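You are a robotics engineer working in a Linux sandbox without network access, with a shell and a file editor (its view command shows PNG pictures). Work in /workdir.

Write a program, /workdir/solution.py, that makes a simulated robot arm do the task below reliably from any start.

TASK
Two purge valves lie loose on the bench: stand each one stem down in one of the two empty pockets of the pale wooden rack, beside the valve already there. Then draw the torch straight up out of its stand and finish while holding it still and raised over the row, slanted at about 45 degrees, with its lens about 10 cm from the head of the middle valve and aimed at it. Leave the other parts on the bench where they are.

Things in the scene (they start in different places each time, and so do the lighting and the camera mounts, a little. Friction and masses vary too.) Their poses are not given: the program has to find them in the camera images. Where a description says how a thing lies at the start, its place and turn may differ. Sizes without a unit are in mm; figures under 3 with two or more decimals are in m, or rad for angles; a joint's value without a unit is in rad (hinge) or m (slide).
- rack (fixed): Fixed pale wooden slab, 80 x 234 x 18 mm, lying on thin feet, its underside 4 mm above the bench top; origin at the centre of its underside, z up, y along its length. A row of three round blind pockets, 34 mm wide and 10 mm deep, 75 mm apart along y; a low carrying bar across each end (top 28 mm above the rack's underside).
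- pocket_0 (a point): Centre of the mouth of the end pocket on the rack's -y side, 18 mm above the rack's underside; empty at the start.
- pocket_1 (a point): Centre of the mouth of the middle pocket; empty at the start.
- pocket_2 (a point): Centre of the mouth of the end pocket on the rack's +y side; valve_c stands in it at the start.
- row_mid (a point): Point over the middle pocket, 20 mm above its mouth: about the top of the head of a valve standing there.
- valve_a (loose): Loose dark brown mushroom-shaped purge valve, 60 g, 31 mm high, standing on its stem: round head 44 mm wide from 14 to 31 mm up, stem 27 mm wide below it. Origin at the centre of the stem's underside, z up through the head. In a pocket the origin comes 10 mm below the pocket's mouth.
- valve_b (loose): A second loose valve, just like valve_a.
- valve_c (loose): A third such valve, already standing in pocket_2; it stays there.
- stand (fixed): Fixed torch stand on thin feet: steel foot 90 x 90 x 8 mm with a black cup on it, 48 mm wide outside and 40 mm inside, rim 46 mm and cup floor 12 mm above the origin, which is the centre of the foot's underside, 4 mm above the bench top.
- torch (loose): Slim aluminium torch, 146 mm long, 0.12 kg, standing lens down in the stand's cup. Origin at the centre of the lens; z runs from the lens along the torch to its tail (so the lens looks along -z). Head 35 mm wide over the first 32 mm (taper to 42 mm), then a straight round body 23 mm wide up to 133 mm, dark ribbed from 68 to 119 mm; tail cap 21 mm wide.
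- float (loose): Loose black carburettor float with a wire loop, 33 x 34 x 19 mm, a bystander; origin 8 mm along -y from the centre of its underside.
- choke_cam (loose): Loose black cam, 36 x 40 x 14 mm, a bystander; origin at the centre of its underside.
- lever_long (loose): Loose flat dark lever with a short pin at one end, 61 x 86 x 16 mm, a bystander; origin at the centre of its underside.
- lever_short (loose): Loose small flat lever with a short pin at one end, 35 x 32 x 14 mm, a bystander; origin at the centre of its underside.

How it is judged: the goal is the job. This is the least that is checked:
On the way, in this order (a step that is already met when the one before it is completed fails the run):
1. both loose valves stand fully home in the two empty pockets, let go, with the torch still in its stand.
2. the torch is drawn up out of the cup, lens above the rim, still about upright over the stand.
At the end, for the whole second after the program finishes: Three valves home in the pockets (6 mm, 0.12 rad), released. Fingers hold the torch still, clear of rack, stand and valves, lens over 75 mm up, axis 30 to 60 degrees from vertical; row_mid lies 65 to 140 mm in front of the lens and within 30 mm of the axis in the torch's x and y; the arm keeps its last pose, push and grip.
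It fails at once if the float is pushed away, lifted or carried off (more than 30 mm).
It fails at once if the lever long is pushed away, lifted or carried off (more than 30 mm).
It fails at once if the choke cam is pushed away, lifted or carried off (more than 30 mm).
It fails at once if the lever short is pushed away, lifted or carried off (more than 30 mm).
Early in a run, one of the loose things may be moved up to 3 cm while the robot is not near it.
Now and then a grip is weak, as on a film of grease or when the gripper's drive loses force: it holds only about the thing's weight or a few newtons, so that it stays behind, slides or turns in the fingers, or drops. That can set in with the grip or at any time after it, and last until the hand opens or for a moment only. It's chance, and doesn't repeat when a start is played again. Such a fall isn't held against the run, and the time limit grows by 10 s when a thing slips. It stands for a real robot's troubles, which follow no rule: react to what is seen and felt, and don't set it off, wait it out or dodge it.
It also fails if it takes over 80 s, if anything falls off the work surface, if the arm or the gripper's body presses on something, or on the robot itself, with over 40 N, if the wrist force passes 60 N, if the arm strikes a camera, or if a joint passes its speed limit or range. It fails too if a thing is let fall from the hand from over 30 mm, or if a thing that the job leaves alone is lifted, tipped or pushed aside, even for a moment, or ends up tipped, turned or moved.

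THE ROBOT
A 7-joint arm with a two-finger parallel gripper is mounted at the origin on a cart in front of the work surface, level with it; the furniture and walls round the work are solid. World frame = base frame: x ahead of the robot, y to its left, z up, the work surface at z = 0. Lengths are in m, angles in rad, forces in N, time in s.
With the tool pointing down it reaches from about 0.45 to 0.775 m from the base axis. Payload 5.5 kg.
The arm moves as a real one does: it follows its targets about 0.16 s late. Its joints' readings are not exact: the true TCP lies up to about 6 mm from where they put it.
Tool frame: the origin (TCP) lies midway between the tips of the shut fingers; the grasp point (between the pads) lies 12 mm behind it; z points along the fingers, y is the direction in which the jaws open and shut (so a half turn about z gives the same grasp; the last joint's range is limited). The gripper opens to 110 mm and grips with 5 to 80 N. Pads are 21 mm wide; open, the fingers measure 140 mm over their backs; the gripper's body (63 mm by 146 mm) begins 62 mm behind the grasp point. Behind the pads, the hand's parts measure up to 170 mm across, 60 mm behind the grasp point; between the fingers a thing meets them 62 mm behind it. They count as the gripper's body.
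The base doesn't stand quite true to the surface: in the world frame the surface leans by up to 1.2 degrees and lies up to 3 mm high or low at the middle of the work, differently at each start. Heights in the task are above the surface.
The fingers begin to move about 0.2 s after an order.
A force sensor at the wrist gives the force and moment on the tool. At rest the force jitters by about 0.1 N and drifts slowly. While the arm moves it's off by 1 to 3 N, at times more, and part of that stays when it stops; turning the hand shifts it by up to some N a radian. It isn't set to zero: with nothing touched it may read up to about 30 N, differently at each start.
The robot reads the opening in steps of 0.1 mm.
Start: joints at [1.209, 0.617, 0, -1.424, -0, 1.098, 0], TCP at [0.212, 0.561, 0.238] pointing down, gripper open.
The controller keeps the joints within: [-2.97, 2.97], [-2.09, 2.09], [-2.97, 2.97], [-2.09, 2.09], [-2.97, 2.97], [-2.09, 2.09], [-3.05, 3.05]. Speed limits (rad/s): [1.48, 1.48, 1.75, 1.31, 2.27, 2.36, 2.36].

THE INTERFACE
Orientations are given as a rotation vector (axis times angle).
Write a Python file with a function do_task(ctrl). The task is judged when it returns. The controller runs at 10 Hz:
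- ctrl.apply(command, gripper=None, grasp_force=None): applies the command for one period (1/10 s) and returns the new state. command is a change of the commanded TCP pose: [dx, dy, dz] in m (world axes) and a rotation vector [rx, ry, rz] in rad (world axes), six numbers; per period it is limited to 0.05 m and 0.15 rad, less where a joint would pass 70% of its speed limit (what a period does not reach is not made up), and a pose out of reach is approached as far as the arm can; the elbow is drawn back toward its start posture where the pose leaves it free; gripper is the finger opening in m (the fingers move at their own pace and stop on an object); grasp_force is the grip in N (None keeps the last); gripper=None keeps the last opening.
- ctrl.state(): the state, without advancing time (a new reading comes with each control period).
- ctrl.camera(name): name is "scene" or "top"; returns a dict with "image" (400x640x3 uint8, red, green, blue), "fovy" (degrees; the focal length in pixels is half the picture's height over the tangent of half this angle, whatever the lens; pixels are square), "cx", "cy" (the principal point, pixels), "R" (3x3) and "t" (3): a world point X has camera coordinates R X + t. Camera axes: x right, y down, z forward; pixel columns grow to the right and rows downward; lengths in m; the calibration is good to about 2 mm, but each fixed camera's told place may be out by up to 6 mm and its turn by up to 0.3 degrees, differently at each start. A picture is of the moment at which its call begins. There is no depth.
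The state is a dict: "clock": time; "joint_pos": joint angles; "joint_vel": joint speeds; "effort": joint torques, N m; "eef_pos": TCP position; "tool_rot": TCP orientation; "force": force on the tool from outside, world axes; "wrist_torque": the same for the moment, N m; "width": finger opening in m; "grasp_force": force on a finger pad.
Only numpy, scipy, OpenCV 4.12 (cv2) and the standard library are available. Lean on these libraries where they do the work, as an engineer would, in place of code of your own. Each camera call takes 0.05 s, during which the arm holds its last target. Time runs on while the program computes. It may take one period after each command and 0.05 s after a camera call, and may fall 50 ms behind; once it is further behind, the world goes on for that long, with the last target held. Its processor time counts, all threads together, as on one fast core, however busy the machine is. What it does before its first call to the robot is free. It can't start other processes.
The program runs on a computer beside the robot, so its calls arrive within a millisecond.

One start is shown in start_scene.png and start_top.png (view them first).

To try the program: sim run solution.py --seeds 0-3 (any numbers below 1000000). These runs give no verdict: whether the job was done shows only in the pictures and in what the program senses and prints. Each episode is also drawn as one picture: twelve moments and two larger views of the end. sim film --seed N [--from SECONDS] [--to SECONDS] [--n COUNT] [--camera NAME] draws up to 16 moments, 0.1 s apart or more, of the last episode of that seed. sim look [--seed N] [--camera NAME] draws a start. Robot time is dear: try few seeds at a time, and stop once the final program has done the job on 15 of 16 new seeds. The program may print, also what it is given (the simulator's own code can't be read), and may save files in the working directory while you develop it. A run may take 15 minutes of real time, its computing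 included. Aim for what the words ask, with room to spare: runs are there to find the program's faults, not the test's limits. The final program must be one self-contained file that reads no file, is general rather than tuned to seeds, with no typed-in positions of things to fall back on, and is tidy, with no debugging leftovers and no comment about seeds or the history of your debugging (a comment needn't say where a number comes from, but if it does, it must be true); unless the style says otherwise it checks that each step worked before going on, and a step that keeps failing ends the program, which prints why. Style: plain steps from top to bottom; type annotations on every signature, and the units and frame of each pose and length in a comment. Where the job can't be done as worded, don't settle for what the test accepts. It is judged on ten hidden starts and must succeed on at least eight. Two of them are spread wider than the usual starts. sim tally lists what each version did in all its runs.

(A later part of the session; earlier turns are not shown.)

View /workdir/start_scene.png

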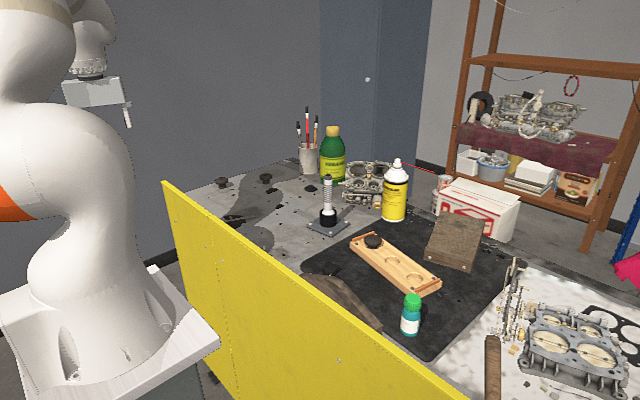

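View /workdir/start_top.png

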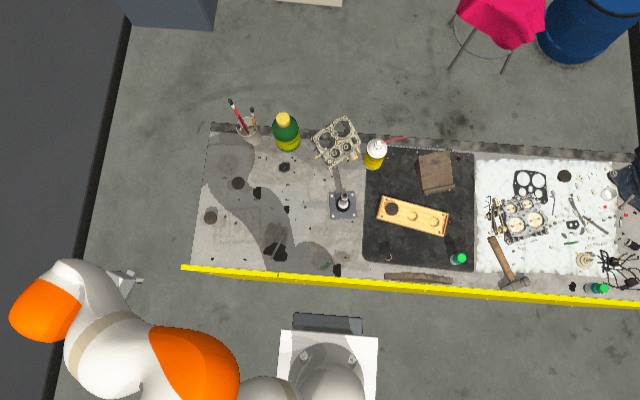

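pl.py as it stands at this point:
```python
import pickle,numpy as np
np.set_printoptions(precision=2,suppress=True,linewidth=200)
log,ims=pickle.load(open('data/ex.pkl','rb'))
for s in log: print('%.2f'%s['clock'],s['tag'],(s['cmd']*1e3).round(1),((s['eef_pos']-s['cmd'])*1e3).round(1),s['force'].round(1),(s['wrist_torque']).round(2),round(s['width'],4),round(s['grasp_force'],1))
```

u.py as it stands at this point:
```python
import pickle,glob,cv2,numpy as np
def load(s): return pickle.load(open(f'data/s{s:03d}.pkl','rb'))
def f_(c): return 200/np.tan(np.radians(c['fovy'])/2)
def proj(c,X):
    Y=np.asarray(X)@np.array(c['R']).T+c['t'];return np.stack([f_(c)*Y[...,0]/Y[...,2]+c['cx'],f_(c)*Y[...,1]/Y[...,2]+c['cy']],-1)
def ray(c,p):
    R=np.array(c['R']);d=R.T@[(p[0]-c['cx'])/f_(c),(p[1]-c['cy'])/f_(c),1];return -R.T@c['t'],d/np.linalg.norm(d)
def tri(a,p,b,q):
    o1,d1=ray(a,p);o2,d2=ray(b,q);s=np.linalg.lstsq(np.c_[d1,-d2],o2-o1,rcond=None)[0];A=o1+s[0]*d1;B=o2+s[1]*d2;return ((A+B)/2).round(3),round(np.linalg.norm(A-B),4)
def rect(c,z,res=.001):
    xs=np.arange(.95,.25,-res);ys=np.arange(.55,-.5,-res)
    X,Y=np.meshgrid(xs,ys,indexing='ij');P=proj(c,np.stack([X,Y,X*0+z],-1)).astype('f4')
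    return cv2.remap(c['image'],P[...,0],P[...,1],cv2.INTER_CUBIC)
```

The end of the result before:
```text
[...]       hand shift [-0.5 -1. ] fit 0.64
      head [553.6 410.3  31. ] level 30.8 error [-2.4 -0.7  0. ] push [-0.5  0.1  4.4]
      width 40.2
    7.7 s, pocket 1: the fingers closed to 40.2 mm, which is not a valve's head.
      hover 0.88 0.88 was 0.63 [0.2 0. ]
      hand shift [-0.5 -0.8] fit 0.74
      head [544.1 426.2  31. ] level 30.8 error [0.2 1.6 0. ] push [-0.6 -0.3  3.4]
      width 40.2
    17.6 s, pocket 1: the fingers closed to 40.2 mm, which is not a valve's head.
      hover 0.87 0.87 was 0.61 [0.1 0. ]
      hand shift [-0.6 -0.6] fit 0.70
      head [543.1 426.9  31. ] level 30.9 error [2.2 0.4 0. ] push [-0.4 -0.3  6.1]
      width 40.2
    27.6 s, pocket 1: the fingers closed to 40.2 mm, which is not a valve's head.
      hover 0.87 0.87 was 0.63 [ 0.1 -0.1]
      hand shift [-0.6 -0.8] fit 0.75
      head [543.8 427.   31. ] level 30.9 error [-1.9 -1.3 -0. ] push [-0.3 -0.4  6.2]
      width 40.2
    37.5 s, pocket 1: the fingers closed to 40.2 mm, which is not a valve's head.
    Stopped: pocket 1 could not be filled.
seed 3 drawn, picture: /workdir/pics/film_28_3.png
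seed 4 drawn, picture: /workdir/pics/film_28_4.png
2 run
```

View /workdir/pics/film_28_3.png

```bash
cd /workdir; cat > pl.py <<'E'
import pickle,numpy as np,sys
np.set_printoptions(precision=2,suppress=True,linewidth=200)
log,ims=pickle.load(open('data/run%03d.pkl'%int(sys.argv[1]),'rb'))
for s in log:
  if float(sys.argv[2])<=s['clock']<=float(sys.argv[3]): print('%.2f'%s['clock'],(s['eef_pos']*1e3).round(1),s['force'].round(1),(s['wrist_torque']).round(2),round(s['width'],4),round(s['grasp_force'],1),s['g'])
E
python3 pl.py 4 5.5 8.5; python3 pl.py 3 13.5 19.5
cat > cr.py <<'E'
from u import *
import sys
L=[]
for a in sys.argv[2:]:
  log,ims=pickle.load(open('data/run%03d.pkl'%int(a),'rb'))
  for n,fn,c,s in ims:
    if s is None or not any(k in fn for k in sys.argv[1].split(',')): continue
    p=proj(c,s['eef_pos']).astype(int);h=40 if 'torch' not in fn else 60
    im=cv2.resize(cv2.getRectSubPix(c['image'],(2*h,2*h),(float(p[0]),float(p[1]))),(400,400),interpolation=cv2.INTER_CUBIC);cv2.putText(im,'%s %s %.1f'%(a,fn,s['clock']),(3,15),0,.5,(0,255,255));L.append(im)
while len(L)%5:L.append(L[0]*0)
cv2.imwrite('v0.png',np.vstack([np.hstack(L[i:i+5]) for i in range(0,len(L),5)])[...,::-1])
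E
python3 cr.py pick,stem,home,torch 3 4
```

View /workdir/v0.png

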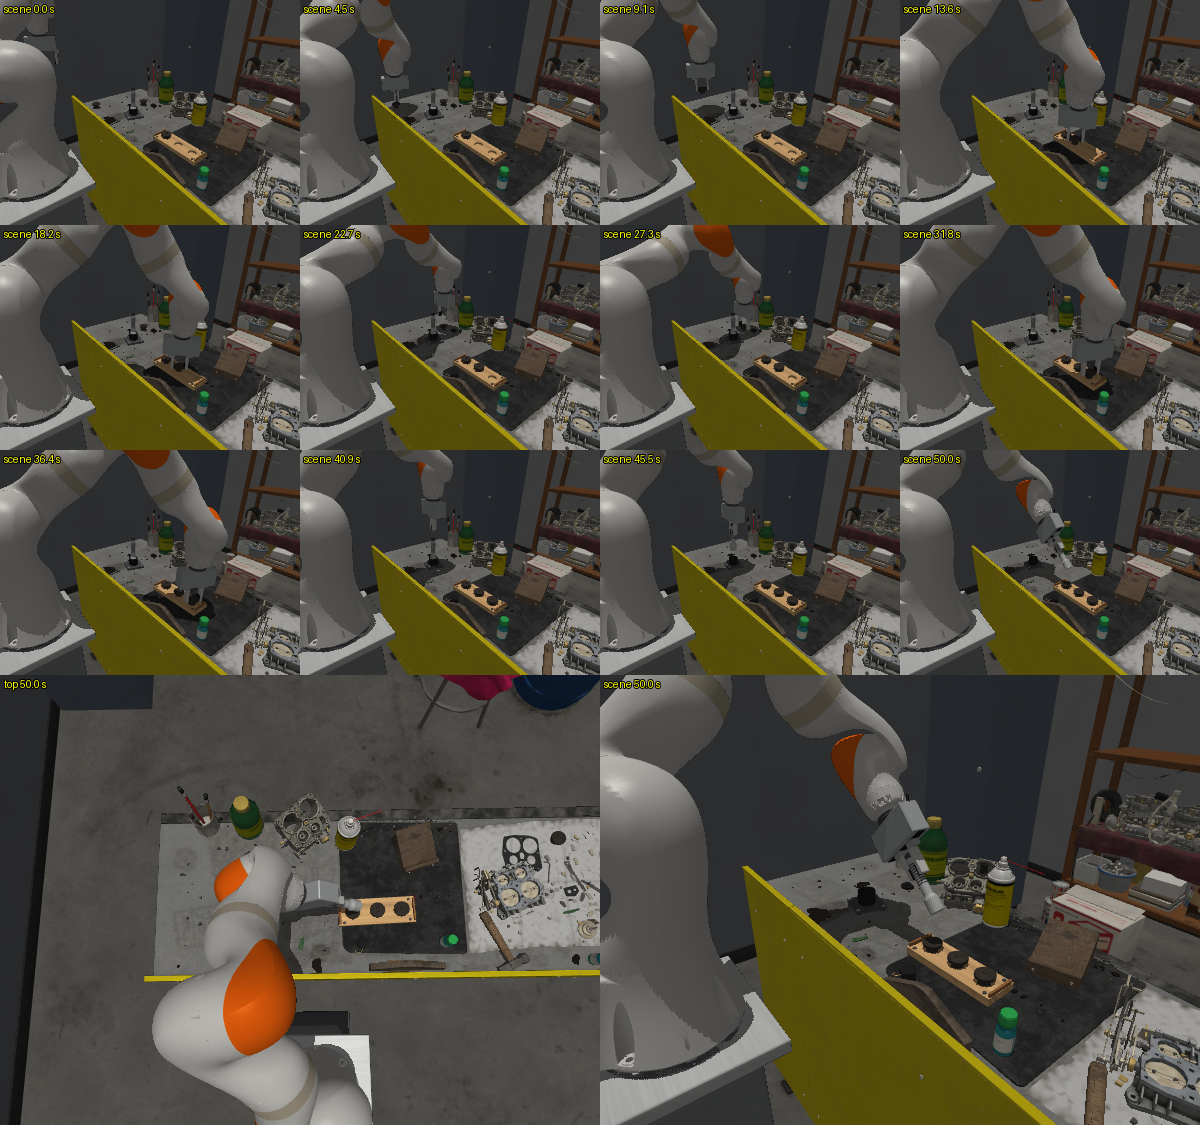

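```text
5.50 [553.6 410.3  35.4] [-7.3 -0.  -2. ] [-0.02  0.22  0.08] 0.0005 0.0 None
5.60 [553.6 410.3  34.6] [-7.3  0.3 -2. ] [-0.02  0.21  0.08] 0.0005 0.0 None
5.70 [553.6 410.3  33.8] [-7.3 -0.1 -1.8] [-0.01  0.22  0.08] 0.0005 0.0 None
5.80 [553.6 410.3  33. ] [-7.4 -0.1 -2. ] [-0.01  0.22  0.08] 0.0005 0.0 None
5.90 [553.6 410.3  32.2] [-7.5 -0.2 -2. ] [-0.02  0.22  0.08] 0.0005 0.0 None
6.00 [553.6 410.3  31.4] [-7.4 -0.2 -2.2] [-0.02  0.23  0.08] 0.0005 0.0 None
6.10 [553.6 410.3  30.6] [-7.8  0.   2.4] [-0.02  0.27  0.08] 0.0005 2.5 None
6.20 [553.8 410.5  30.5] [-8.6 -0.8  8.4] [-0.12  0.47  0.08] 0.0005 5.3 None
6.30 [553.6 410.3  31.1] [-7.6 -0.3 -2.4] [-0.03  0.24  0.08] 0.0005 0.0 0.068
6.40 [553.5 410.3  32.6] [-7.1 -0.5 -1.8] [-0.02  0.21  0.09] 0.0005 0.0 None
6.50 [552.9 410.2  34. ] [-7.4  0.1 -2.3] [-0.02  0.21  0.08] 0.0264 0.0 None
6.60 [552.  410.1  35.1] [-7.6  0.1 -1.8] [-0.02  0.23  0.08] 0.0602 0.0 None
6.70 [551.6 410.1  35.3] [-7.3 -0.4 -1.3] [-0.02  0.22  0.08] 0.067 0.0 None
6.80 [551.6 410.1  32.3] [-7.7  0.4 -1.3] [-0.02  0.21  0.09] 0.0679 0.0 None
6.90 [551.5 410.   26. ] [-6.9  0.2 -2.3] [-0.02  0.21  0.08] 0.068 0.0 None
7.00 [551.3 410.   20.5] [-7.1 -0.3 -3.1] [-0.02  0.24  0.09] 0.068 0.0 None
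7.10 [551.3 410.   18.2] [-7.6 -0.3 -2.4] [-0.02  0.23  0.08] 0.068 0.0 None
7.20 [551.3 410.   17.5] [-7.3 -0.2 -2.1] [-0.02  0.21  0.08] 0.068 0.0 None
7.30 [551.4 410.   17.4] [-7.1 -0.1 -2. ] [-0.02  0.22  0.09] 0.068 0.0 0.05
7.40 [551.4 410.   17.3] [-7.1 -0.1 -1.9] [-0.02  0.22  0.09] 0.068 0.0 0.0
7.50 [551.4 410.   17.3] [-7.3  0.  -2. ] [-0.03  0.22  0.08] 0.0532 0.0 None
7.60 [551.4 410.   17.3] [-7.  -0.1 -1.8] [-0.05  0.17  0.08] 0.0403 60.0 None
7.70 [551.4 410.   17.3] [-7.1 -0.1 -1.8] [-0.05  0.17  0.08] 0.0403 60.0 None
7.80 [551.4 410.   17.3] [-7.1  0.  -1.6] [-0.04  0.18  0.09] 0.0403 60.0 0.056
7.90 [551.4 410.   17.3] [-7.  -0.1 -1.9] [-0.04  0.17  0.08] 0.0403 60.0 None
8.00 [551.4 410.   17.3] [-7.4 -0.  -2.1] [-0.03  0.21  0.07] 0.0532 0.0 None
8.10 [551.4 410.   17.3] [-7.3 -0.1 -2. ] [-0.02  0.22  0.08] 0.0556 0.0 None
8.20 [551.3 410.   17.7] [-7.2 -0.2 -3.2] [-0.01  0.22  0.08] 0.056 0.0 None
8.30 [551.2 409.9  21.7] [-7.3  0.5 -3.7] [-0.02  0.23  0.08] 0.056 0.0 None
8.40 [551.3 409.9  32.3] [-8.5  0.1 -4.3] [-0.02  0.22  0.08] 0.056 0.0 None
8.50 [551.4 410.   49.1] [-9.1 -0.1 -3.4] [-0.03  0.22  0.08] 0.056 0.0 None
13.53 [ 488.3 -195.2   47.7] [ 3.4 -0.7 -0.8] [-0.01 -0.05  0.02] 0.0418 60.0 None
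13.62 [ 488.3 -195.2   46.9] [ 3.4 -0.9 -0.8] [ 0.01 -0.06  0.02] 0.0418 60.0 None
13.72 [ 488.3 -195.2   46.1] [ 3.2 -0.5 -0.7] [-0.   -0.05  0.02] 0.0418 60.0 None
13.82 [ 488.3 -195.2   45.3] [ 3.3 -1.1 -0.4] [-0.02 -0.05  0.02] 0.0418 60.0 None
13.93 [ 488.3 -195.2   44.5] [ 3.4 -0.5 -0.7] [-0.01 -0.05  0.02] 0.0418 60.0 None
14.03 [ 488.3 -195.2   43.7] [ 2.9 -0.6 -0.4] [-0.01 -0.05  0.01] 0.0418 60.0 None
14.12 [ 488.3 -195.2   42.9] [ 3.  -0.4 -0.6] [-0.01 -0.05  0.02] 0.0418 60.0 None
14.22 [ 488.3 -195.2   42.1] [ 3.4 -0.8 -0.5] [-0.   -0.05  0.02] 0.0418 60.0 None
14.32 [ 488.3 -195.2   41.3] [ 3.2 -0.6 -0.7] [-0.   -0.05  0.02] 0.0418 60.0 None
14.43 [ 488.3 -195.2   40.5] [ 3.5 -0.6 -0.6] [-0.01 -0.05  0.02] 0.0418 60.0 None
14.53 [ 488.3 -195.2   39.7] [ 3.4 -0.4 -0.9] [-0.   -0.05  0.02] 0.0418 60.0 None
14.62 [ 488.3 -195.2   38.9] [ 3.2 -0.7 -0.6] [-0.   -0.05  0.02] 0.0418 60.0 None
14.72 [ 488.3 -195.2   38.1] [ 2.9 -0.6 -0.6] [-0.   -0.05  0.01] 0.0418 60.0 None
14.82 [ 488.3 -195.2   37.3] [ 3.1 -0.6 -0.5] [-0.   -0.05  0.03] 0.0418 60.0 None
14.93 [ 488.3 -195.2   36.5] [ 3.  -0.8 -0.6] [-0.   -0.05  0.02] 0.0418 60.0 None
15.03 [ 488.3 -195.2   35.7] [ 2.9 -0.8 -0.8] [-0.01 -0.04  0.01] 0.0418 60.0 None
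15.12 [ 488.3 -195.2   34.9] [ 3.3 -1.  -0.6] [-0.01 -0.05  0.02] 0.0418 60.0 None
15.22 [ 488.3 -195.2   34.1] [ 3.  -0.8 -0.4] [-0.01 -0.05  0.02] 0.0418 60.0 None
15.32 [ 488.3 -195.2   33.3] [ 3.1 -0.6 -0.4] [-0.   -0.05  0.02] 0.0418 60.0 None
15.43 [ 488.3 -195.3   32.8] [-2.4  0.5 25.6] [0.45 1.16 0.06] 0.0418 60.0 None
15.53 [ 488.4 -195.3   32.6] [-3.9  1.1 32.3] [0.66 1.5  0.05] 0.0418 60.0 None
15.62 [ 488.4 -195.3   33.1] [ 3.5 -0.6 -0.4] [-0.   -0.06  0.02] 0.0418 60.0 None
15.72 [ 488.3 -195.2   33.4] [ 3.4 -0.8 -0.6] [-0.   -0.06  0.02] 0.0418 60.0 None
15.88 [ 488.3 -195.2   33.7] [ 3.5 -0.8 -1. ] [-0.   -0.06  0.01] 0.0418 60.0 None
15.97 [ 488.6 -195.2   34.7] [ 3.2 -0.9 -0.5] [-0.   -0.02  0.02] 0.0418 60.0 None
16.07 [ 491.2 -195.3   35.3] [ 1.5 -0.6 -1.5] [-0.01  0.02  0.03] 0.0418 60.0 None
16.18 [ 497.3 -195.4   35.5] [ 3.2 -1.2 -1.1] [-0.01 -0.02  0.02] 0.0418 60.0 None
16.27 [ 504.7 -195.3   35.5] [ 4.2 -0.8 -0.5] [-0.01 -0.1   0.02] 0.0418 60.0 None
16.38 [ 510.  -195.3   35.5] [ 4.  -1.1 -0.3] [-0.01 -0.12  0.02] 0.0418 60.0 None
16.48 [ 512.1 -195.2   35.5] [ 3.4 -0.7 -0.4] [-0.01 -0.07  0.03] 0.0418 60.0 None
16.57 [ 512.7 -195.3   35.5] [ 3.2 -0.7 -0.7] [-0.01 -0.05  0.02] 0.0418 60.0 None
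16.68 [ 512.8 -195.3   35.5] [ 3.  -0.8 -0.7] [-0.01 -0.06  0.02] 0.0418 60.0 None
16.77 [ 512.9 -195.3   35.5] [ 3.3 -0.7 -0.7] [ 0.   -0.05  0.02] 0.0418 60.0 None
16.88 [ 512.9 -195.3   35. ] [ 3.2 -0.5 -1. ] [ 0.   -0.05  0.02] 0.0418 60.0 None
16.98 [ 512.9 -195.3   34.3] [ 3.2 -0.5 -0.6] [-0.01 -0.05  0.02] 0.0418 60.0 None
17.07 [ 512.9 -195.3   33.5] [ 3.3 -0.5 -0.5] [-0.01 -0.06  0.02] 0.0418 60.0 None
17.18 [ 512.9 -195.3   32.7] [ 3.4 -0.2 -0.7] [-0.01 -0.05  0.02] 0.0418 60.0 None
17.27 [ 512.9 -195.3   31.9] [ 3.5 -0.8 -1. ] [-0.01 -0.05  0.01] 0.0418 60.0 None
17.38 [ 512.9 -195.3   31.1] [ 3.5 -0.7 -0.5] [-0.02 -0.06  0.02] 0.0418 60.0 None
17.48 [ 512.9 -195.3   30.3] [ 3.3 -0.7 -0.6] [-0.01 -0.05  0.01] 0.0418 60.0 None
17.57 [ 512.9 -195.3   29.5] [ 3.1 -0.4 -0.6] [-0.   -0.05  0.01] 0.0418 60.0 None
17.68 [ 512.9 -195.3   28.7] [ 3.4 -1.  -0.4] [-0.   -0.05  0.02] 0.0418 60.0 None
17.77 [ 512.9 -195.3   27.9] [ 3.6 -0.4 -0.5] [-0.01 -0.06  0.03] 0.0418 60.0 None
17.88 [ 512.9 -195.3   27.1] [ 3.3 -0.5 -0.5] [ 0.   -0.05  0.02] 0.0418 60.0 None
17.98 [ 512.9 -195.3   26.3] [ 3.5 -0.4 -0.4] [-0.01 -0.05  0.02] 0.0418 60.0 None
18.07 [ 512.9 -195.3   25.5] [ 3.3 -0.6 -0.5] [-0.   -0.06  0.02] 0.0418 60.0 None
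18.18 [ 512.9 -195.3   24.7] [ 3.7 -0.8 -0.5] [-0.01 -0.06  0.02] 0.0418 60.0 None
18.27 [ 512.9 -195.3   23.9] [ 3.5 -0.7 -0.3] [-0.   -0.05  0.02] 0.0418 60.0 None
18.38 [ 512.9 -195.3   23.3] [-0.8 -0.3 18.4] [0.26 0.87 0.05] 0.0418 60.0 None
18.48 [ 513.  -195.4   23.1] [-2.   0.3 24.6] [0.45 1.15 0.05] 0.0418 60.0 None
18.57 [ 513.  -195.3   23.6] [ 3.6 -0.7 -0.5] [-0.   -0.05  0.03] 0.0418 60.0 0.054
18.68 [ 512.9 -195.3   24. ] [ 3.5 -0.6 -0.5] [-0.01 -0.06  0.02] 0.0418 60.0 None
18.77 [ 512.9 -195.3   24.2] [ 3.6 -0.8  0.1] [ 0.   -0.06  0.02] 0.0521 0.0 None
18.88 [ 512.9 -195.3   24.2] [ 3.5 -0.6  0.2] [-0.01 -0.06  0.02] 0.0537 0.0 None
18.98 [ 512.9 -195.3   24.7] [ 3.3 -0.6 -0.6] [ 0.   -0.06  0.01] 0.054 0.0 None
19.07 [ 512.8 -195.2   28.3] [ 3.6 -0.6 -1.7] [ 0.01 -0.06  0.02] 0.054 0.0 None
19.18 [ 512.8 -195.2   37.7] [ 3.1 -1.2 -1.1] [-0.   -0.06  0.02] 0.054 0.0 None
19.27 [ 513.  -195.3   51.8] [ 3.  -0.9 -0. ] [-0.01 -0.06  0.02] 0.054 0.0 None
19.38 [ 513.1 -195.3   67.6] [ 3.2 -1.4  0.7] [-0.   -0.06  0.01] 0.054 0.0 None
19.48 [ 513.2 -195.4   81.4] [ 3.8 -1.   1.3] [-0.01 -0.05  0.02] 0.054 0.0 None
```

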